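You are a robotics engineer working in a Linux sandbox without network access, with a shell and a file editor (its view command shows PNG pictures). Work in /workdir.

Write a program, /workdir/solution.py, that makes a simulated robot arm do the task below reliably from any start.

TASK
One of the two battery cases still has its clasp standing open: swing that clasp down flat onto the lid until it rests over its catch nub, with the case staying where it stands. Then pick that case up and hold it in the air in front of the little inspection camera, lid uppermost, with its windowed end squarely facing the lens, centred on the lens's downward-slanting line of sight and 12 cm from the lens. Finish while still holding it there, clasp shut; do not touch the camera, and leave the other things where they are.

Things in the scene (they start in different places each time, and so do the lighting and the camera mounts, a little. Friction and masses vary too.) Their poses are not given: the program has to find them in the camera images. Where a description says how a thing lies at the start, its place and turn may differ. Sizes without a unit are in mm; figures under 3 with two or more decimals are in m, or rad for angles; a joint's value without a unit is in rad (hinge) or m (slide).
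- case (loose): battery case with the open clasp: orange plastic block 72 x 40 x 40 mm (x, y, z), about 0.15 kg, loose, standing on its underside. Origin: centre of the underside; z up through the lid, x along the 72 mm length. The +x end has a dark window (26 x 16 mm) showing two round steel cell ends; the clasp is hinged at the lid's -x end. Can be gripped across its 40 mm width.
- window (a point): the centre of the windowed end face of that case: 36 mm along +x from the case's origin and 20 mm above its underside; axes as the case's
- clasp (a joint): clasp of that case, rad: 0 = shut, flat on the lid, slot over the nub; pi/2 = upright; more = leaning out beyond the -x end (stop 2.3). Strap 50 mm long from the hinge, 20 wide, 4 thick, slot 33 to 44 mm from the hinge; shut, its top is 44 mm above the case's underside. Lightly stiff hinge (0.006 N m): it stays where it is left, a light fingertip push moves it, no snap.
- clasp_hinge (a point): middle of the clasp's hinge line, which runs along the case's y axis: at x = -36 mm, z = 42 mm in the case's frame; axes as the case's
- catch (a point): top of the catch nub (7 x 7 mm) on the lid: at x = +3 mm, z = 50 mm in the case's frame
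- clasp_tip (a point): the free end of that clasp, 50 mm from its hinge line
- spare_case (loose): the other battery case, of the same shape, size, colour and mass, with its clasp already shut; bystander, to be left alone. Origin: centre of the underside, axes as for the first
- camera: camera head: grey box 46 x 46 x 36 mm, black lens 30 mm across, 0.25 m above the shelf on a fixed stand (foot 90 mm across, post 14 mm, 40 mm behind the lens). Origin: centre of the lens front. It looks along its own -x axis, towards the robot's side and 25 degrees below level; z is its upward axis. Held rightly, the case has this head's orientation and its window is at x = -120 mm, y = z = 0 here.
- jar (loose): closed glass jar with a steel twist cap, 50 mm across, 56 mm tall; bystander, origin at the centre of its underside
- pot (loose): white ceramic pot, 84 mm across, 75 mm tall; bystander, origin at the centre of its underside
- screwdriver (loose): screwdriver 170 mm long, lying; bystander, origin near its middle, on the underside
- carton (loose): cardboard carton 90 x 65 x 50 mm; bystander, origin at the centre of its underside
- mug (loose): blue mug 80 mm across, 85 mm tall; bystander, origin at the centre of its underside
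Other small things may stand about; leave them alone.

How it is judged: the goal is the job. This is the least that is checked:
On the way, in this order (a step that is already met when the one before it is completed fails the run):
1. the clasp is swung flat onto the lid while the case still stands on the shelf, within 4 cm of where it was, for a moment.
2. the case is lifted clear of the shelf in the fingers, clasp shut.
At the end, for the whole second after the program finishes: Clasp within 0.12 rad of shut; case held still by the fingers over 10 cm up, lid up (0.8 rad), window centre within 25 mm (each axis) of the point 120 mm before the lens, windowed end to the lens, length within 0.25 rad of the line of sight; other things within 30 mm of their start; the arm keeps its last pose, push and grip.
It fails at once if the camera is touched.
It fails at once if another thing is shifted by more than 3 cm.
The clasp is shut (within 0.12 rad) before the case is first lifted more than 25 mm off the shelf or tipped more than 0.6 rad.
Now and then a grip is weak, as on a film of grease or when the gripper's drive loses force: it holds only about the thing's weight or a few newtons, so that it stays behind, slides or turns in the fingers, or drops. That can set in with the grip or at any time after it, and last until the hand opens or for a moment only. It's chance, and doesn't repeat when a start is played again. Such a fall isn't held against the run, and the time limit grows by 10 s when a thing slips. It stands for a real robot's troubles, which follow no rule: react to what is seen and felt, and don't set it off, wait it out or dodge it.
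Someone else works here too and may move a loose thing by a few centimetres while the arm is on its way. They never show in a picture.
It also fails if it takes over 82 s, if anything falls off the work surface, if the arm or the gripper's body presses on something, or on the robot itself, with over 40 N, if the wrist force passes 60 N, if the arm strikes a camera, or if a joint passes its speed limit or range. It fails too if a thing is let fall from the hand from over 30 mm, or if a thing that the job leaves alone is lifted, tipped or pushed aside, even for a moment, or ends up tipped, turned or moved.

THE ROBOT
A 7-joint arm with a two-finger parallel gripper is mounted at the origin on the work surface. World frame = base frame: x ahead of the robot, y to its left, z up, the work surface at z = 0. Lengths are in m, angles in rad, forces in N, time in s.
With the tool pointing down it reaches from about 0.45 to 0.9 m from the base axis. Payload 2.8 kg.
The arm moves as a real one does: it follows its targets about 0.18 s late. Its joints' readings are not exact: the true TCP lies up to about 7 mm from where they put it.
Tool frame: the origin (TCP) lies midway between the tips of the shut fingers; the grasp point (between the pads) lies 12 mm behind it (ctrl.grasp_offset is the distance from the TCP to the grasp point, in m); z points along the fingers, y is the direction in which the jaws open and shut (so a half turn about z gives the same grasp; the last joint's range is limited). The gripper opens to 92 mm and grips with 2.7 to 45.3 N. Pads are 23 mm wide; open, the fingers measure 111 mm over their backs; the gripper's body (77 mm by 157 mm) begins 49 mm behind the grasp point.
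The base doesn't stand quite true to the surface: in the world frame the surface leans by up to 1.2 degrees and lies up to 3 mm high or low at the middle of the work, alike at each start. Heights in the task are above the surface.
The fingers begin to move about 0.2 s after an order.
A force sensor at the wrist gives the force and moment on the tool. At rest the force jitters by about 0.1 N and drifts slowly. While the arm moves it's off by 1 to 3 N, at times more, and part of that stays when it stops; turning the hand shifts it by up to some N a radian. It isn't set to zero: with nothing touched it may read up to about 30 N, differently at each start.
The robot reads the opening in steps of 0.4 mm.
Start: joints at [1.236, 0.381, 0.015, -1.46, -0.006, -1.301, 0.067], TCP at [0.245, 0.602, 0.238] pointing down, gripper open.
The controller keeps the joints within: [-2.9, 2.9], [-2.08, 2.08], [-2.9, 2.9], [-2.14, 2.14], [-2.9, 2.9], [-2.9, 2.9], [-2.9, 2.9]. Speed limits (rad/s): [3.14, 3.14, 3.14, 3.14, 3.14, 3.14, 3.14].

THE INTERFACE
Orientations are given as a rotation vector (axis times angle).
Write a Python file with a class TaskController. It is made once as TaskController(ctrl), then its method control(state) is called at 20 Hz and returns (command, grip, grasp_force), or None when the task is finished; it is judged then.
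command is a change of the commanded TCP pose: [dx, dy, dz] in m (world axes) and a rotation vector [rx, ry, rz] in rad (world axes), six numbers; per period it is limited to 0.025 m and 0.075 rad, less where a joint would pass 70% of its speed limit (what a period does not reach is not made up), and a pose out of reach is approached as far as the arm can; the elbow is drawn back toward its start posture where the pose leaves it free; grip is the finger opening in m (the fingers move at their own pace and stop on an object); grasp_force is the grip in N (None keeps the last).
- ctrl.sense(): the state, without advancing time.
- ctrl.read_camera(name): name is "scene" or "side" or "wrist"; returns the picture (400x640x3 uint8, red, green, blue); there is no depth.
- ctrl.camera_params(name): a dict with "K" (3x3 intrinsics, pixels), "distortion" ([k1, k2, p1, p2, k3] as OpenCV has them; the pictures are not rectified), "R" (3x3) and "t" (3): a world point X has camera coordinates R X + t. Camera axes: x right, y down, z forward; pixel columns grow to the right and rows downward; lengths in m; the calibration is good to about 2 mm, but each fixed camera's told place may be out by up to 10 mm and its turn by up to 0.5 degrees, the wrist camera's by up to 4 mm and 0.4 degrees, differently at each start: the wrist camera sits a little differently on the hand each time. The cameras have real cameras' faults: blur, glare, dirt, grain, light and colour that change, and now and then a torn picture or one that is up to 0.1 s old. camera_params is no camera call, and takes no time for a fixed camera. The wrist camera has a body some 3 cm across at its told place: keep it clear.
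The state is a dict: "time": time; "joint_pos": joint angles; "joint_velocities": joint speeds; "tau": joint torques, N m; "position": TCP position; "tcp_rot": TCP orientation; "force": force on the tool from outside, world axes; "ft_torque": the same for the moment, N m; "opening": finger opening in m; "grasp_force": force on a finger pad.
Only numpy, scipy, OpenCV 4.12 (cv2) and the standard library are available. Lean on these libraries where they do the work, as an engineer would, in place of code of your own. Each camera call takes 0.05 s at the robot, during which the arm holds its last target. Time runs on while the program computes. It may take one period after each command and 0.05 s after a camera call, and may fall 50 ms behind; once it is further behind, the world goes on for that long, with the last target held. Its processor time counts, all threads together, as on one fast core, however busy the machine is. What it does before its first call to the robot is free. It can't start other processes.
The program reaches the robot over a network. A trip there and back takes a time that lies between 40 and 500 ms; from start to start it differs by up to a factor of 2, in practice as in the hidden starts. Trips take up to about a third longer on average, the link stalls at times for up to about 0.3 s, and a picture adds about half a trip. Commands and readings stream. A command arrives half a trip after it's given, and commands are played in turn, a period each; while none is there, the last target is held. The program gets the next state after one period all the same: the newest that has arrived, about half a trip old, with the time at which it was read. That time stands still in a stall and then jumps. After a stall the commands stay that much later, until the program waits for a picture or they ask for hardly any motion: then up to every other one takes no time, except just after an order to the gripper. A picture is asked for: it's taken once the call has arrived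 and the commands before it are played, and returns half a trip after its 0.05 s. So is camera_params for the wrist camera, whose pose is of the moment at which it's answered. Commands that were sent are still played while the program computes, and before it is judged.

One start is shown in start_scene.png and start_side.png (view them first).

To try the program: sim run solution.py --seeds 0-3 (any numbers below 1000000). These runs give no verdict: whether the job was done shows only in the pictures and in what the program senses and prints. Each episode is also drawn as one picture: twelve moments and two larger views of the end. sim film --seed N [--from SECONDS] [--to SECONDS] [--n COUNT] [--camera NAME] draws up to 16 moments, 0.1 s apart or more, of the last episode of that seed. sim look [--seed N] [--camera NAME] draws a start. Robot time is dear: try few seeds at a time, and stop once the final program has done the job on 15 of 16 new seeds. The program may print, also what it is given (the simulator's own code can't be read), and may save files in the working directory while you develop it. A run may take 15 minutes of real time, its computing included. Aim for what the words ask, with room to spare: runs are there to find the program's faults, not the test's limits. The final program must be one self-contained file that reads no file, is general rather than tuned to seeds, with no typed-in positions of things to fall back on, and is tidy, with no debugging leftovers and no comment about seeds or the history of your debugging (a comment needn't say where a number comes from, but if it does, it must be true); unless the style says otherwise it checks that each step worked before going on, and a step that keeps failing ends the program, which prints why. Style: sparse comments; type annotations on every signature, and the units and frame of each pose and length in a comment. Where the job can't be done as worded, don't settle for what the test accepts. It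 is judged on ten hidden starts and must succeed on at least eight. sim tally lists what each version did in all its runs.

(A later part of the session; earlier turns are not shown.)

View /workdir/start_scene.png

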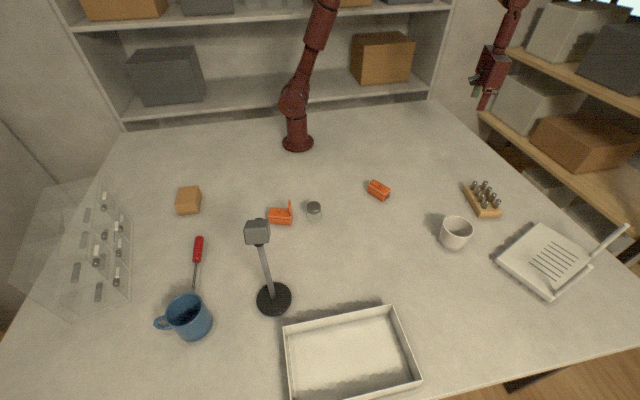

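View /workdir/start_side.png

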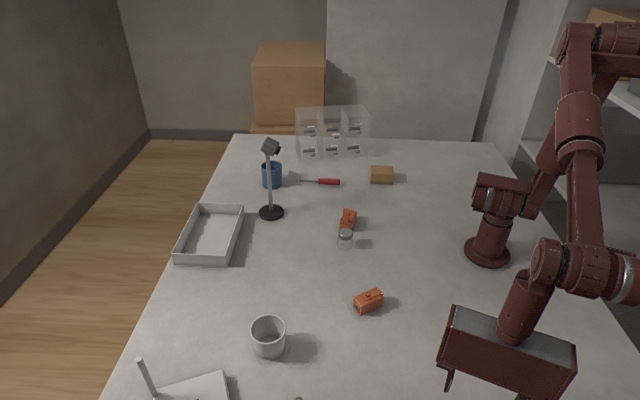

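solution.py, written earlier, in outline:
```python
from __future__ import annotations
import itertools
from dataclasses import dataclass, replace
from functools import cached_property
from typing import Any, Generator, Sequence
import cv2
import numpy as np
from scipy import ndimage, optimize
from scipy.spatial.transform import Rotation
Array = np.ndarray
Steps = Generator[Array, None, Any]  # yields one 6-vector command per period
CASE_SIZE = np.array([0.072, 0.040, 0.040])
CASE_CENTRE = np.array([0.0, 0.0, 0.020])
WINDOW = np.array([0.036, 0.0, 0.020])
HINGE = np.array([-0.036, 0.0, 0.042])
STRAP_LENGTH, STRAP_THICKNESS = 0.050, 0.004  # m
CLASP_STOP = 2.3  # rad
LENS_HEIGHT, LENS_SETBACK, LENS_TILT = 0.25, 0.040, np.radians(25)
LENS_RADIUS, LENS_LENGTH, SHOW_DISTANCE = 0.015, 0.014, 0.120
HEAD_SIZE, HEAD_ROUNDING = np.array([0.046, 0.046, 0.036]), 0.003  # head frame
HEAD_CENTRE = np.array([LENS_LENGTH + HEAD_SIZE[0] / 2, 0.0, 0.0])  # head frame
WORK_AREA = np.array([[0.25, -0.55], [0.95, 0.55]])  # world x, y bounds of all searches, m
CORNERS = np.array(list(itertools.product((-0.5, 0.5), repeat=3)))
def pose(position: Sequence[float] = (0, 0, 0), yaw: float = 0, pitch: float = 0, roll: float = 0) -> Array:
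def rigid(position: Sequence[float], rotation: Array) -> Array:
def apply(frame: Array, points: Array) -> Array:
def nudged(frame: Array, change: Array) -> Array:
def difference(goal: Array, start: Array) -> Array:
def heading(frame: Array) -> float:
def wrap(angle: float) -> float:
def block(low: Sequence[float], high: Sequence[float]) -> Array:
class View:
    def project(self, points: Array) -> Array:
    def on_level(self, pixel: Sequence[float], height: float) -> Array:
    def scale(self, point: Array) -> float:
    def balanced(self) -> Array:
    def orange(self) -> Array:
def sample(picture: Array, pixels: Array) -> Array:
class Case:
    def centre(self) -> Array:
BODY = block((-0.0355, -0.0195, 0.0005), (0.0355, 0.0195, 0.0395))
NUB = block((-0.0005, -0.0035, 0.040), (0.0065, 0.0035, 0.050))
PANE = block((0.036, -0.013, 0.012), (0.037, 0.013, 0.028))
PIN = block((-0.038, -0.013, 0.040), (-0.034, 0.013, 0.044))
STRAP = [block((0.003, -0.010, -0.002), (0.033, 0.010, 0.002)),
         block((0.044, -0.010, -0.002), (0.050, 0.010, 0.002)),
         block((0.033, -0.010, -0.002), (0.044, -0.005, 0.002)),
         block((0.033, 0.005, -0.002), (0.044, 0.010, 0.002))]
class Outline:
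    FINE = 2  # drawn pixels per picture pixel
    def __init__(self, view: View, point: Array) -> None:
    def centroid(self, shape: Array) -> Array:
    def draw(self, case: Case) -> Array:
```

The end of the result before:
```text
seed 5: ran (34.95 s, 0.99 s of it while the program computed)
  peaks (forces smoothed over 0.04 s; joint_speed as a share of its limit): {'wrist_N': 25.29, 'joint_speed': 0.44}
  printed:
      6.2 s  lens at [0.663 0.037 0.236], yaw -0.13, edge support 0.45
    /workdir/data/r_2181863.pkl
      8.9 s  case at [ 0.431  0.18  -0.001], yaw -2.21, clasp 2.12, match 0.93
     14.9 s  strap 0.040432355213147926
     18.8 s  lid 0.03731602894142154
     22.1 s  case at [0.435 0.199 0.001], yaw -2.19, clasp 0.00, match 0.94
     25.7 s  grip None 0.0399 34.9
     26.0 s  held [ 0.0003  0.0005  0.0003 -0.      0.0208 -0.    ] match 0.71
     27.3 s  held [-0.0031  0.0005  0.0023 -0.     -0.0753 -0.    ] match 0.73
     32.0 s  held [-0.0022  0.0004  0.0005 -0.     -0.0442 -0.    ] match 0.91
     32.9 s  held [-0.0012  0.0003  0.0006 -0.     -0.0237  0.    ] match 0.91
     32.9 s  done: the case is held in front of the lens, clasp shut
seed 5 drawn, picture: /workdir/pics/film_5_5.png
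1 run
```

View /workdir/pics/film_5_5.png

```bash
cd /workdir; cat > dev/lib.py <<'E'
import sys;sys.path.insert(0,'/workdir')
import solution as S
from solution import *
import pickle,glob,time
np.set_printoptions(precision=4, suppress=True,linewidth=170)
def load(f):
    if isinstance(f,int): f=sorted(glob.glob('/workdir/data/r_*'))[f]
    views,log,rep,shown,post=pickle.load(open(f,'rb'))
    V=[]
    for n,st,im,K,cam,u in views:
        v=View(im,K,cam,u.astype(np.float32));v.name=n;v.st=st;V.append(v)
    return V,log,rep,shown,post
def tile(T,n,f='/workdir/m.png'):
    T=T+[T[0]*0]*(-len(T)%n);cv2.imwrite(f,np.vstack([np.hstack(T[i:i+n]) for i in range(0,len(T),n)]))
def bright(v): return np.clip(v.balanced*190,0,255).astype(np.uint8)[...,::-1].copy()
E
python3 - <<'E'
import sys;sys.path.insert(0,'dev')
from lib import *
V,log,rep,shown,post=load(-1)
T=[]
for v in V[2:]:
    im=bright(v);im[cv2.morphologyEx(v.usable,cv2.MORPH_GRADIENT,np.ones((2,2)))>0]=(0,255,0)
    im[cv2.morphologyEx((v.orange>.5).astype(np.uint8),cv2.MORPH_GRADIENT,np.ones((2,2)))>0]=(255,0,0);T.append(im)
tile(T[:9],3)
for s,t in log:
    if 10.5<s['time']<19.6: print('%.2f'%s['time'],s['position'],(t[:3,3]-s['position'])*1e3,s['force'].round(1),'%.4f'%s['opening'],s['joint_pos'][[2,3]].round(2))
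E
```

View /workdir/m.png

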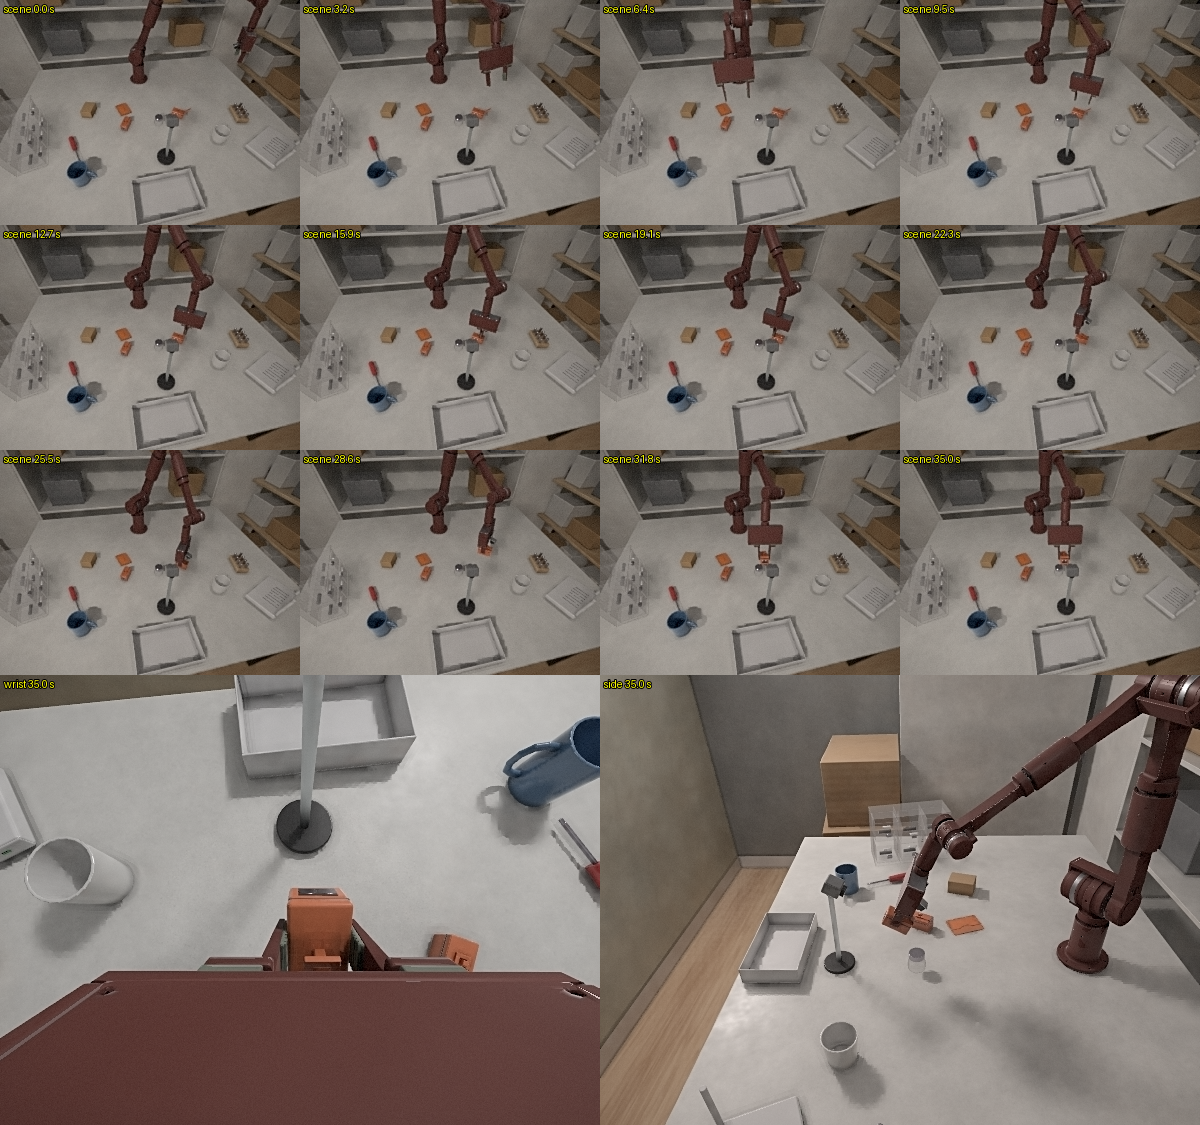

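```text
10.54 [0.4845 0.2494 0.1053] [ -1.3953   0.0174 -10.8228] [ 1.9 -6.6 -1.2] 0.0004 [-0.19 -1.84]
10.59 [0.4846 0.2495 0.1052] [ -1.5185  -0.0416 -14.1527] [ 1.8 -6.8 -1.4] 0.0004 [-0.18 -1.84]
10.64 [0.4848 0.2496 0.1054] [ -1.691   -0.1516 -17.9219] [ 1.8 -6.6 -1.4] 0.0004 [-0.18 -1.84]
10.69 [0.4849 0.2497 0.1055] [ -1.8506  -0.2551 -21.7159] [ 1.8 -6.7 -1.3] 0.0004 [-0.18 -1.84]
10.74 [0.485  0.2498 0.1054] [ -1.9562  -0.3378 -25.2563] [ 1.9 -6.6 -1.1] 0.0004 [-0.18 -1.84]
10.79 [0.485  0.2498 0.1048] [ -1.9014  -0.3193 -28.0394] [ 2.  -6.7 -1.3] 0.0004 [-0.18 -1.84]
10.84 [0.4849 0.2497 0.104 ] [ -1.7943  -0.2828 -30.1979] [ 1.8 -6.6 -1.2] 0.0004 [-0.17 -1.84]
10.89 [0.4848 0.2497 0.103 ] [ -1.7501  -0.2785 -31.745 ] [ 1.6 -7.  -1.1] 0.0004 [-0.17 -1.85]
10.93 [0.4848 0.2497 0.1017] [ -1.7235  -0.252  -32.5276] [ 1.6 -6.8 -0.8] 0.0004 [-0.17 -1.85]
10.98 [0.4847 0.2497 0.0994] [ -1.6471  -0.2222 -31.7686] [ 1.7 -6.5 -0.6] 0.0004 [-0.17 -1.85]
11.02 [0.4846 0.2496 0.0974] [ -1.5552  -0.1805 -30.968 ] [ 1.7 -6.8 -0.5] 0.0004 [-0.17 -1.85]
11.09 [0.4844 0.2495 0.0924] [ -1.3543  -0.0403 -26.5874] [ 2.2 -6.5 -1. ] 0.0004 [-0.16 -1.86]
11.13 [0.4843 0.2494 0.0893] [ -1.2581   0.0527 -23.7639] [ 1.8 -6.5 -1.1] 0.0004 [-0.16 -1.86]
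11.18 [0.4843 0.2493 0.0856] [ -1.291    0.0169 -20.0292] [ 2.1 -6.6 -1.7] 0.0004 [-0.16 -1.86]
11.24 [0.4842 0.2492 0.0814] [ -1.5643  -0.3153 -15.8014] [ 2.2 -6.6 -1.5] 0.0004 [-0.16 -1.86]
11.28 [0.4842 0.2491 0.0786] [ -2.0873  -0.9923 -12.9953] [ 1.4 -6.2 -1.8] 0.0004 [-0.16 -1.87]
11.33 [0.4841 0.2491 0.0755] [-2.8379 -1.976  -9.9569] [ 2.  -7.1 -1.4] 0.0004 [-0.15 -1.87]
11.38 [0.4841 0.249  0.0729] [-3.8177 -3.288  -7.3346] [ 1.9 -6.4 -1.4] 0.0004 [-0.15 -1.87]
11.44 [0.4841 0.249  0.0704] [-5.0159 -4.9281 -4.8432] [ 1.8 -6.7 -1.2] 0.0004 [-0.15 -1.87]
11.47 [0.4841 0.2491 0.0693] [-6.4438 -6.8773 -3.6943] [ 1.4 -6.7 -1. ] 0.0004 [-0.15 -1.87]
11.53 [0.4841 0.2491 0.0679] [-7.9012 -8.9258 -1.35  ] [ 1.6 -6.7 -1.5] 0.0004 [-0.15 -1.88]
11.57 [0.484  0.2492 0.067 ] [ -9.3564 -10.9986   1.1375] [ 2.  -6.7 -1.3] 0.0004 [-0.15 -1.88]
11.64 [0.4839 0.2492 0.0664] [-10.73   -13.03     3.3822] [ 1.9 -6.6 -0.9] 0.0004 [-0.14 -1.88]
11.68 [0.4838 0.2491 0.0661] [-12.2252 -15.1171   4.8603] [ 1.9 -6.8 -0.8] 0.0004 [-0.14 -1.88]
11.72 [0.4835 0.2488 0.0655] [-13.5564 -16.965    6.6241] [ 1.7 -6.6 -1.1] 0.0004 [-0.14 -1.88]
11.77 [0.4829 0.2481 0.0649] [-14.6742 -18.5023   8.3287] [ 1.5 -6.8 -1.3] 0.0004 [-0.14 -1.88]
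11.84 [0.4816 0.2464 0.0642] [-15.0666 -19.1307   9.6986] [ 2.  -6.9 -1.1] 0.0004 [-0.14 -1.89]
11.88 [0.4808 0.2453 0.0642] [-16.0021 -20.3242  10.3888] [ 2.  -7.1 -1.1] 0.0004 [-0.14 -1.89]
11.93 [0.4797 0.2437 0.0645] [-16.6046 -21.1063  10.5996] [ 2.2 -6.9 -1.3] 0.0004 [-0.14 -1.89]
11.98 [0.4783 0.2421 0.0652] [-17.0414 -21.8752  10.157 ] [ 2.1 -6.6 -1.5] 0.0004 [-0.14 -1.9 ]
12.00 [0.4779 0.2416 0.0655] [-18.3535 -23.7218  10.0673] [ 2.1 -6.9 -1.4] 0.0004 [-0.14 -1.9 ]
12.04 [0.4768 0.2403 0.0665] [-19.0196 -24.8269   8.7909] [ 2.  -6.6 -1.6] 0.0004 [-0.14 -1.9 ]
12.13 [0.4743 0.2376 0.0692] [-18.2761 -24.4133   5.7126] [ 2.8 -6.3 -0.8] 0.0004 [-0.14 -1.91]
12.19 [0.4725 0.2352 0.0708] [-18.253  -24.3905   3.6065] [ 2.4 -6.7 -0.5] 0.0004 [-0.14 -1.92]
12.24 [0.4709 0.2329 0.0721] [-18.341  -24.3625   1.581 ] [ 2.3 -6.5 -0.5] 0.0004 [-0.14 -1.92]
12.28 [0.4695 0.2309 0.0729] [-18.5682 -24.4782  -0.5282] [ 2.2 -6.5 -1.3] 0.0004 [-0.15 -1.92]
12.33 [0.4679 0.2284 0.0738] [-18.4236 -24.0312  -2.8914] [ 1.4 -6.1 -0.6] 0.0004 [-0.15 -1.93]
12.39 [0.4658 0.2254 0.0746] [-17.8451 -23.0423  -5.3754] [ 2.5 -6.9 -0.8] 0.0004 [-0.15 -1.94]
12.44 [0.4639 0.2228 0.0751] [-17.2953 -22.2378  -7.834 ] [ 2.  -6.6 -1.1] 0.0004 [-0.15 -1.94]
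12.48 [0.4624 0.2207 0.0754] [-17.0671 -21.851  -10.155 ] [ 2.2 -6.3 -1.2] 0.0004 [-0.15 -1.95]
12.52 [0.4613 0.2191 0.0755] [-16.9974 -21.6563 -12.6273] [ 1.8 -6.8 -1.1] 0.0004 [-0.15 -1.95]
12.59 [0.4587 0.2155 0.0753] [-15.3667 -19.3142 -14.7583] [ 2.  -6.7 -0.9] 0.0004 [-0.15 -1.96]
12.64 [0.4571 0.2132 0.0749] [-14.3199 -17.8237 -16.5817] [ 2.2 -7.1 -1.3] 0.0004 [-0.16 -1.97]
12.69 [0.4554 0.2109 0.0744] [-13.1972 -16.2359 -17.8423] [ 1.9 -6.6 -1.2] 0.0004 [-0.16 -1.97]
12.74 [0.4538 0.2086 0.0735] [-11.8612 -14.3612 -18.5666] [ 2.2 -6.3 -1.1] 0.0004 [-0.16 -1.98]
12.79 [0.4522 0.2064 0.0723] [-10.5177 -12.4638 -18.6473] [ 2.1 -6.8 -0.5] 0.0004 [-0.16 -1.98]
12.83 [0.451  0.2047 0.0712] [ -9.4376 -10.9077 -18.368 ] [ 2.2 -6.6 -1.1] 0.0004 [-0.16 -1.99]
12.88 [0.4496 0.2026 0.0695] [ -8.1317  -9.0016 -17.2808] [ 1.8 -6.8 -1.2] 0.0004 [-0.16 -2.  ]
12.93 [0.4485 0.201  0.068 ] [ -7.0782  -7.4305 -15.9355] [ 2.1 -6.9 -1. ] 0.0004 [-0.16 -2.  ]
12.96 [0.4477 0.1999 0.0667] [ -6.2377  -6.2776 -14.6098] [ 2.  -7.4 -1.2] 0.0004 [-0.16 -2.  ]
12.99 [0.4468 0.1988 0.0654] [ -5.4154  -5.2576 -13.3105] [ 1.3 -6.7 -1.3] 0.0004 [-0.16 -2.01]
13.08 [0.445  0.1965 0.0623] [ -3.6062  -2.9313 -10.2581] [ 2.1 -6.8 -0.8] 0.0004 [-0.16 -2.02]
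13.14 [0.4439 0.1953 0.0603] [-2.5116 -1.7205 -8.2481] [ 1.6 -6.6 -1.2] 0.0004 [-0.16 -2.02]
13.18 [0.4433 0.1948 0.0588] [-1.919  -1.1764 -6.7181] [ 1.8 -6.9 -1.5] 0.0004 [-0.17 -2.02]
13.23 [0.4429 0.1942 0.0571] [-1.4371 -0.6729 -5.026 ] [ 1.6 -6.7 -1.4] 0.0004 [-0.17 -2.03]
13.28 [0.4425 0.1939 0.0557] [-1.1295 -0.3097 -3.5766] [ 1.9 -6.8 -1.4] 0.0004 [-0.17 -2.03]
13.34 [0.4423 0.1936 0.0544] [-0.9237 -0.0362 -2.2943] [ 2.  -6.7 -1.1] 0.0004 [-0.17 -2.03]
13.38 [0.4423 0.1935 0.0537] [-0.845   0.0903 -2.2559] [ 1.7 -6.9 -1.2] 0.0004 [-0.17 -2.03]
13.43 [0.4422 0.1934 0.0532] [-0.8166  0.1647 -2.3459] [ 1.8 -6.9 -1.1] 0.0004 [-0.17 -2.03]
13.48 [0.4423 0.1934 0.0529] [-0.8361  0.1897 -2.6293] [ 1.8 -6.9 -1.2] 0.0004 [-0.17 -2.03]
13.54 [0.4423 0.1934 0.0527] [-0.8571  0.1993 -3.0021] [ 1.7 -6.8 -1.2] 0.0004 [-0.17 -2.03]
13.57 [0.4423 0.1934 0.0526] [-0.8737  0.1953 -3.5199] [ 1.7 -6.9 -1.2] 0.0004 [-0.17 -2.03]
13.62 [0.4423 0.1934 0.0525] [-0.8904  0.2003 -4.0258] [ 1.8 -6.9 -1.2] 0.0004 [-0.17 -2.03]
13.68 [0.4423 0.1934 0.0524] [-0.9255  0.1964 -4.5151] [ 1.8 -6.9 -1.1] 0.0004 [-0.17 -2.03]
13.74 [0.4424 0.1934 0.0521] [-0.9667  0.2024 -4.811 ] [ 1.9 -7.1 -1.1] 0.0004 [-0.17 -2.03]
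13.79 [0.4424 0.1933 0.0517] [-0.96    0.2489 -4.8559] [ 1.8 -6.9 -1.2] 0.0004 [-0.17 -2.03]
13.84 [0.4424 0.1933 0.0513] [-0.966   0.2926 -4.8809] [ 2.  -6.9 -1. ] 0.0004 [-0.17 -2.03]
13.88 [0.4424 0.1932 0.0509] [-0.9751  0.3343 -4.9059] [ 1.8 -6.9 -0.9] 0.0004 [-0.17 -2.03]
13.94 [0.4424 0.1932 0.0503] [-0.976   0.3993 -4.9193] [ 1.9 -6.9 -1. ] 0.0004 [-0.17 -2.03]
13.99 [0.4424 0.1931 0.0498] [-0.9608  0.4646 -4.9559] [ 1.9 -6.9 -0.7] 0.0004 [-0.17 -2.03]
14.04 [0.4423 0.193  0.0492] [-0.9328  0.5446 -4.9809] [ 1.8 -6.9 -1.1] 0.0004 [-0.17 -2.03]
14.07 [0.4423 0.193  0.049 ] [-0.9099  0.589  -5.0059] [ 1.7 -7.  -1.1] 0.0004 [-0.17 -2.03]
14.14 [0.4422 0.1928 0.0481] [-0.8237  0.7313 -4.7731] [ 1.4 -6.8 -0.8] 0.0004 [-0.17 -2.03]
14.18 [0.4423 0.1928 0.0477] [-0.8599  0.7574 -4.944 ] [ 1.6 -6.5 -0.9] 0.0004 [-0.17 -2.03]
14.21 [0.4423 0.1928 0.0475] [-0.8967  0.7624 -5.0809] [ 1.8 -6.7 -0.9] 0.0004 [-0.17 -2.03]
14.29 [0.4424 0.1928 0.0467] [-1.0022  0.7984 -4.8998] [ 2.  -6.8 -1.2] 0.0004 [-0.17 -2.03]
14.34 [0.4425 0.1927 0.0462] [-1.0466  0.8325 -4.9883] [ 1.8 -6.9 -1.3] 0.0004 [-0.17 -2.03]
14.39 [0.4425 0.1927 0.0456] [-1.0818  0.8735 -5.0542] [ 1.9 -6.9 -1.2] 0.0004 [-0.17 -2.03]
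14.44 [0.4425 0.1927 0.0451] [-1.1066  0.9255 -5.1509] [ 1.8 -6.9 -1.1] 0.0004 [-0.17 -2.04]
14.49 [0.4425 0.1927 0.0446] [-1.1302  0.9038 -5.2059] [ 1.8 -6.9 -1. ] 0.0004 [-0.17 -2.04]
14.53 [0.4425 0.1928 0.0443] [-1.1296  0.8102 -5.2309] [ 1.7 -6.8 -0.9] 0.0004 [-0.16 -2.04]
14.57 [0.4425 0.1929 0.0438] [-1.1116  0.7155 -5.2559] [ 1.8 -6.8 -1.1] 0.0004 [-0.16 -2.04]
14.62 [0.4425 0.193  0.0432] [-1.0827  0.5932 -5.2533] [ 2.  -6.7 -1. ] 0.0004 [-0.16 -2.04]
14.68 [0.4425 0.1931 0.0426] [-1.0536  0.4927 -5.2221] [ 1.8 -6.9 -0.8] 0.0004 [-0.16 -2.04]
14.73 [0.4425 0.1932 0.042 ] [-1.041   0.424  -5.2592] [ 1.8 -6.8 -0.9] 0.0004 [-0.16 -2.04]
14.77 [0.4424 0.1932 0.0416] [-1.0262  0.395  -5.3559] [ 1.7 -6.9 -0.8] 0.0004 [-0.16 -2.04]
14.83 [0.4424 0.1932 0.0409] [-1.0023  0.3431 -5.1742] [ 1.7 -7.1 -0.6] 0.0004 [-0.16 -2.04]
14.89 [0.4424 0.1932 0.0404] [-1.0246  0.3442 -4.7386] [ 0.8 -7.3  2.9] 0.0004 [-0.16 -2.04]
14.94 [0.4425 0.1932 0.0403] [-1.038   0.3393 -4.6416] [-0.5 -7.5  6.1] 0.0004 [-0.16 -2.04]
14.99 [0.4425 0.1932 0.0403] [-1.0751  0.3384 -4.5733] [-1.6 -7.7  9.3] 0.0004 [-0.16 -2.04]
15.04 [0.4425 0.1932 0.0402] [-1.1087  0.3339 -4.5025] [-2.7 -7.9 12.4] 0.0004 [-0.16 -2.04]
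15.09 [0.4426 0.1932 0.0401] [-1.1406  0.3278 -4.4298] [-3.9 -8.4 15.4] 0.0004 [-0.16 -2.04]
15.14 [0.4426 0.1933 0.0401] [-1.1731  0.311  -4.3645] [-4.9 -9.  18.2] 0.0004 [-0.16 -2.04]
15.18 [0.4426 0.1933 0.04  ] [-1.2035  0.3174 -4.3182] [-5.8 -8.8 20.4] 0.0004 [-0.16 -2.04]
15.23 [0.4426 0.1933 0.04  ] [-1.2133  0.3119 -4.3205] [-6.  -9.  20.3] 0.0004 [-0.17 -2.04]
15.26 [0.4426 0.1933 0.04  ] [-1.2008  0.2806 -4.2987] [-6.2 -9.6 21. ] 0.0004 [-0.17 -2.04]
15.26 [0.4426 0.1933 0.04  ] [-1.2008  0.2806 -4.2987] [-6.2 -9.6 21. ] 0.0004 [-0.17 -2.04]
15.38 [0.4427 0.1933 0.04  ] [-1.2577  0.3073 -4.2751] [-6.8 -9.1 22.3] 0.0004 [-0.17 -2.04]
15.44 [0.4427 0.1933 0.04  ] [-1.2588  0.3099 -4.2703] [-6.9 -9.2 22.4] 0.0004 [-0.17 -2.04]
15.49 [0.4427 0.1933 0.04  ] [-1.2684  0.3046 -4.2743] [-7.  -9.2 22.5] 0.0004 [-0.17 -2.04]
15.54 [0.4427 0.1933 0.04  ] [-1.2716  0.3059 -4.2756] [-7.  -9.2 22.6] 0.0004 [-0.17 -2.04]
15.59 [0.4427 0.1933 0.04  ] [-1.2691  0.3055 -4.2709] [-6.9 -9.3 22.5] 0.0004 [-0.17 -2.04]
15.64 [0.4427 0.1933 0.04  ] [-1.2685  0.3079 -4.2717] [-7.  -9.3 22.6] 0.0004 [-0.17 -2.04]
15.69 [0.4427 0.1933 0.04  ] [-1.2696  0.306  -4.2732] [-6.9 -9.1 22.6] 0.0004 [-0.17 -2.04]
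15.74 [0.4427 0.1933 0.04  ] [-1.2672  0.3063 -4.2697] [-7.  -9.2 22.4] 0.0004 [-0.17 -2.04]
15.78 [0.4427 0.1933 0.04  ] [-1.2742  0.3082 -4.2731] [-7.  -9.2 22.6] 0.0004 [-0.17 -2.04]
15.84 [0.4427 0.1933 0.04  ] [-1.2693  0.3028 -4.2724] [-7.  -9.2 22.6] 0.0004 [-0.17 -2.04]
15.89 [0.4427 0.1933 0.04  ] [-1.2737  0.2998 -3.9671] [-7.  -9.3 22.5] 0.0004 [-0.17 -2.04]
15.93 [0.4427 0.1933 0.04  ] [-1.2828  0.2862 -3.0521] [-7.  -9.2 22.6] 0.0004 [-0.17 -2.04]
15.96 [0.4427 0.1933 0.04  ] [-1.3054  0.2618 -1.5332] [-7.  -9.2 22.5] 0.0004 [-0.17 -2.04]
15.99 [0.4427 0.1933 0.04  ] [-1.3251  0.23    0.6014] [-7.  -9.2 22.6] 0.0004 [-0.17 -2.04]
16.07 [0.4427 0.1933 0.04  ] [-1.3583  0.1893  3.3378] [-7.  -9.2 22.6] 0.0004 [-0.17 -2.04]
16.11 [0.4427 0.1933 0.04  ] [-1.3972  0.1366  6.6903] [-7.  -9.1 22.5] 0.0004 [-0.17 -2.04]
16.16 [0.4427 0.1933 0.04  ] [-1.4418  0.0767 10.648 ] [-7.  -9.2 22.6] 0.0004 [-0.17 -2.04]
16.24 [0.4427 0.1933 0.04  ] [-1.4903  0.01   15.2195] [-6.9 -9.2 22.5] 0.0004 [-0.17 -2.04]
16.29 [0.4427 0.1933 0.04  ] [-2.3593 -1.156  18.7043] [-7.  -9.2 22.5] 0.0004 [-0.17 -2.04]
16.32 [0.4427 0.1933 0.04  ] [-5.2729 -5.0647 18.701 ] [-7.  -9.3 22.4] 0.0004 [-0.17 -2.04]
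16.38 [0.4426 0.1933 0.0401] [-8.0769 -8.9694 18.5503] [-4.1 -8.9 15.4] 0.0004 [-0.17 -2.04]
16.43 [0.4425 0.1933 0.0403] [-10.8692 -12.8897  18.3658] [-0.6 -9.   6.8] 0.0004 [-0.16 -2.04]
16.48 [0.4422 0.1934 0.0407] [-13.5495 -16.9549  17.9377] [ 1.9 -6.3 -1.4] 0.0004 [-0.16 -2.04]
16.52 [0.4416 0.1936 0.0418] [-15.8813 -21.05    16.8835] [ 1.8 -6.6 -1.6] 0.0004 [-0.16 -2.04]
16.59 [0.4409 0.1931 0.0453] [-18.0801 -24.3992  13.4157] [ 1.9 -6.3 -2.3] 0.0004 [-0.16 -2.04]
16.64 [0.4407 0.1923 0.049 ] [-20.7757 -27.5603   9.7039] [ 1.5 -6.6 -0.7] 0.0004 [-0.16 -2.04]
16.67 [0.4407 0.192  0.0508] [-23.4798 -30.9341   7.8884] [ 2.3 -6.3 -1.4] 0.0004 [-0.17 -2.03]
16.73 [0.4396 0.1901 0.0549] [-24.1237 -31.3223   2.7785] [ 1.9 -6.7 -1.1] 0.0004 [-0.17 -2.03]
16.77 [0.4392 0.1886 0.0568] [-23.7562 -29.8     -2.537 ] [ 2.6 -6.3 -1.2] 0.0004 [-0.17 -2.04]
16.82 [0.4372 0.1859 0.0581] [-21.7041 -27.1468  -6.5822] [ 1.5 -6.9 -1. ] 0.0004 [-0.17 -2.04]
16.88 [0.4344 0.1825 0.0586] [-18.9468 -23.7427  -9.2322] [ 1.8 -6.8 -1.3] 0.0004 [-0.18 -2.04]
16.93 [0.431  0.1781 0.0589] [-15.5354 -19.3006 -11.0061] [ 2.1 -6.8 -0.8] 0.0004 [-0.18 -2.05]
16.98 [0.428 0.174 0.059] [-12.5668 -15.2914 -12.008 ] [ 2.8 -6.9 -0.7] 0.0004 [-0.18 -2.06]
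17.03 [0.4251 0.17   0.059 ] [ -9.6301 -11.2326 -12.3499] [ 2.  -6.4 -0.5] 0.0004 [-0.19 -2.06]
17.09 [0.4219 0.1656 0.0589] [ -6.4865  -6.8382 -12.1986] [ 2.2 -6.8 -0.4] 0.0004 [-0.19 -2.07]
17.14 [0.4197 0.1627 0.0581] [ -4.2882  -3.9673 -11.4059] [ 2.  -7.8 -0.5] 0.0004 [-0.19 -2.07]
17.19 [0.4182 0.161  0.0569] [ -2.779   -2.2255 -10.2537] [ 2.1 -6.9 -1.3] 0.0004 [-0.2  -2.08]
17.24 [0.4176 0.1601 0.0554] [-2.1336 -1.301  -8.6839] [ 2.2 -7.  -1.2] 0.0004 [-0.2  -2.08]
17.27 [0.4176 0.1598 0.054 ] [-2.095  -1.0109 -7.3804] [ 2.1 -6.9 -0.5] 0.0004 [-0.2  -2.08]
17.32 [0.4173 0.1592 0.0521] [-1.8011 -0.4458 -5.4795] [ 1.5 -6.9 -0.7] 0.0004 [-0.2  -2.08]
17.37 [0.4171 0.1588 0.0507] [-1.6031 -0.0537 -4.0612] [ 1.7 -6.9 -0.8] 0.0004 [-0.2  -2.08]
17.43 [0.4169 0.1584 0.0492] [-1.4414  0.3462 -2.5797] [ 1.8 -6.9 -1.2] 0.0004 [-0.2  -2.08]
17.49 [0.4168 0.1582 0.0482] [-1.349   0.6014 -2.1677] [ 1.7 -6.8 -1.2] 0.0004 [-0.2  -2.08]
17.52 [0.4168 0.1581 0.0479] [-1.3276  0.6721 -2.4575] [ 1.9 -7.  -1.2] 0.0004 [-0.2  -2.08]
17.57 [0.4168 0.158  0.0476] [-1.3054  0.7453 -2.743 ] [ 1.8 -7.  -1.3] 0.0004 [-0.2  -2.08]
17.62 [0.4167 0.158  0.0474] [-1.2801  0.7802 -3.1417] [ 1.8 -6.9 -1.4] 0.0004 [-0.2  -2.08]
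17.69 [0.4167 0.1579 0.0473] [-1.2549  0.809  -3.5809] [ 1.7 -6.8 -1.4] 0.0004 [-0.2  -2.08]
17.73 [0.4167 0.158  0.0472] [-1.225   0.7946 -4.1074] [ 1.9 -6.8 -1.4] 0.0004 [-0.2  -2.08]
17.78 [0.4166 0.1581 0.0471] [-1.1776  0.667  -4.6356] [ 1.9 -6.7 -1.6] 0.0004 [-0.2  -2.08]
17.84 [0.4166 0.1582 0.047 ] [-1.1507  0.5312 -4.7427] [ 1.9 -7.  -1.6] 0.0004 [-0.2  -2.08]
17.87 [0.4166 0.1583 0.0468] [-1.1199  0.461  -4.7677] [ 1.8 -7.  -1.7] 0.0004 [-0.2  -2.08]
17.91 [0.4166 0.1584 0.0465] [-1.0953  0.3966 -4.7927] [ 2.  -7.  -1.3] 0.0004 [-0.19 -2.08]
17.98 [0.4165 0.1584 0.0458] [-1.0674  0.3279 -4.6661] [ 2.1 -6.7 -1.6] 0.0004 [-0.19 -2.08]
18.04 [0.4165 0.1585 0.0451] [-1.0542  0.2939 -4.622 ] [ 2.1 -6.7 -1.1] 0.0004 [-0.19 -2.08]
18.08 [0.4165 0.1585 0.0446] [-1.0469  0.2736 -4.7392] [ 2.2 -6.9 -1.2] 0.0004 [-0.19 -2.08]
18.13 [0.4165 0.1585 0.0441] [-1.0395  0.2538 -4.7486] [ 1.8 -7.  -1.2] 0.0004 [-0.19 -2.08]
18.19 [0.4165 0.1585 0.0434] [-1.0278  0.2449 -4.7115] [ 1.7 -6.8 -0.9] 0.0004 [-0.19 -2.08]
18.24 [0.4165 0.1585 0.043 ] [-1.0237  0.2391 -4.8815] [ 1.6 -6.8 -1.1] 0.0004 [-0.19 -2.08]
18.29 [0.4165 0.1585 0.0426] [-1.0316  0.225  -4.9677] [ 1.6 -6.8 -1.2] 0.0004 [-0.19 -2.08]
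18.34 [0.4165 0.1585 0.0423] [-1.0389  0.2172 -4.9927] [ 1.7 -6.7 -1. ] 0.0004 [-0.19 -2.08]
18.35 [0.4165 0.1585 0.0422] [-1.0423  0.2174 -5.0177] [ 1.8 -6.6 -1. ] 0.0004 [-0.19 -2.08]
18.39 [0.4165 0.1586 0.0418] [-1.0467  0.2023 -5.0427] [ 1.8 -6.7 -1. ] 0.0004 [-0.19 -2.08]
18.48 [0.4165 0.1586 0.0409] [-1.0296  0.2025 -4.669 ] [ 2.3 -7.2 -1.1] 0.0004 [-0.19 -2.08]
18.54 [0.4164 0.1585 0.0401] [-0.9154  0.2529 -4.5445] [ 2.1 -6.9 -1.4] 0.0004 [-0.19 -2.08]
18.59 [0.4164 0.1585 0.0395] [-0.9018  0.2588 -4.5511] [ 2.1 -6.7 -1.3] 0.0004 [-0.19 -2.08]
18.63 [0.4164 0.1585 0.0391] [-0.901   0.262  -4.6774] [ 1.6 -6.8 -1.3] 0.0004 [-0.19 -2.08]
18.68 [0.4164 0.1585 0.0385] [-0.9029  0.2551 -4.7529] [ 1.7 -6.8 -1.3] 0.0004 [-0.19 -2.08]
18.72 [0.4164 0.1585 0.0382] [-0.909   0.2552 -5.0229] [ 1.8 -6.8 -1.1] 0.0004 [-0.19 -2.08]
18.78 [0.4164 0.1585 0.0376] [-0.9127  0.2526 -4.9924] [ 2.  -6.9 -1.2] 0.0004 [-0.19 -2.08]
18.83 [0.4164 0.1585 0.0373] [-0.9138  0.2765 -4.2022] [ 1.4 -6.7  3.2] 0.0004 [-0.19 -2.08]
18.88 [0.4164 0.1585 0.0372] [-0.9012  0.292  -2.4975] [ 1.5 -6.5  7.3] 0.0004 [-0.19 -2.08]
18.93 [0.4163 0.1585 0.0371] [-0.8863  0.2983  0.2153] [ 1.7 -6.4  9.6] 0.0004 [-0.19 -2.08]
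18.99 [0.4163 0.1584 0.0371] [-0.8809  0.3052  3.9494] [ 1.7 -6.5 11.1] 0.0004 [-0.19 -2.08]
19.03 [0.4164 0.1584 0.0371] [-0.9047  0.3046  8.7589] [ 0.7 -6.6 14. ] 0.0004 [-0.19 -2.08]
19.08 [0.4164 0.1584 0.037 ] [-0.954   0.3161 14.6592] [-1.2 -7.2 17.9] 0.0004 [-0.19 -2.08]
19.11 [0.4164 0.1584 0.037 ] [-0.9786  0.3317 21.5731] [-1.9 -7.3 19.6] 0.0004 [-0.19 -2.08]
19.16 [0.4164 0.1585 0.0369] [-0.9491  0.2926 27.4375] [-3.  -8.4 22.1] 0.0004 [-0.19 -2.08]
19.23 [0.4164 0.1584 0.0369] [-0.9649  0.3254 32.1711] [-2.  -7.6 19.3] 0.0004 [-0.19 -2.08]
19.27 [0.4163 0.1584 0.037 ] [-0.8529  0.3884 35.8086] [-1.3 -8.8 16.6] 0.0007 [-0.19 -2.08]
19.31 [0.4153 0.1569 0.0372] [ 0.1683  1.8884 38.2649] [-3.8 -9.9 15. ] 0.0044 [-0.19 -2.08]
19.36 [0.4146 0.1539 0.0379] [ 0.816   4.8068 39.127 ] [-0.  -9.1  1.1] 0.0144 [-0.2  -2.08]
19.43 [0.4137 0.1575 0.0402] [ 1.7699  1.2826 37.3507] [-0.4 -2.5 -2.2] 0.0325 [-0.19 -2.08]
19.48 [0.4126 0.1586 0.0445] [ 2.9041  0.1745 33.1374] [ 1.6 -6.6 -2. ] 0.0450 [-0.19 -2.08]
19.54 [0.4123 0.1589 0.051 ] [ 3.3369  0.0113 26.6845] [ 1.6 -6.7 -2.1] 0.0598 [-0.19 -2.07]
19.57 [0.413  0.1589 0.055 ] [ 2.7391  0.2498 22.8621] [ 1.9 -6.9 -1.7] 0.0649 [-0.19 -2.07]
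```

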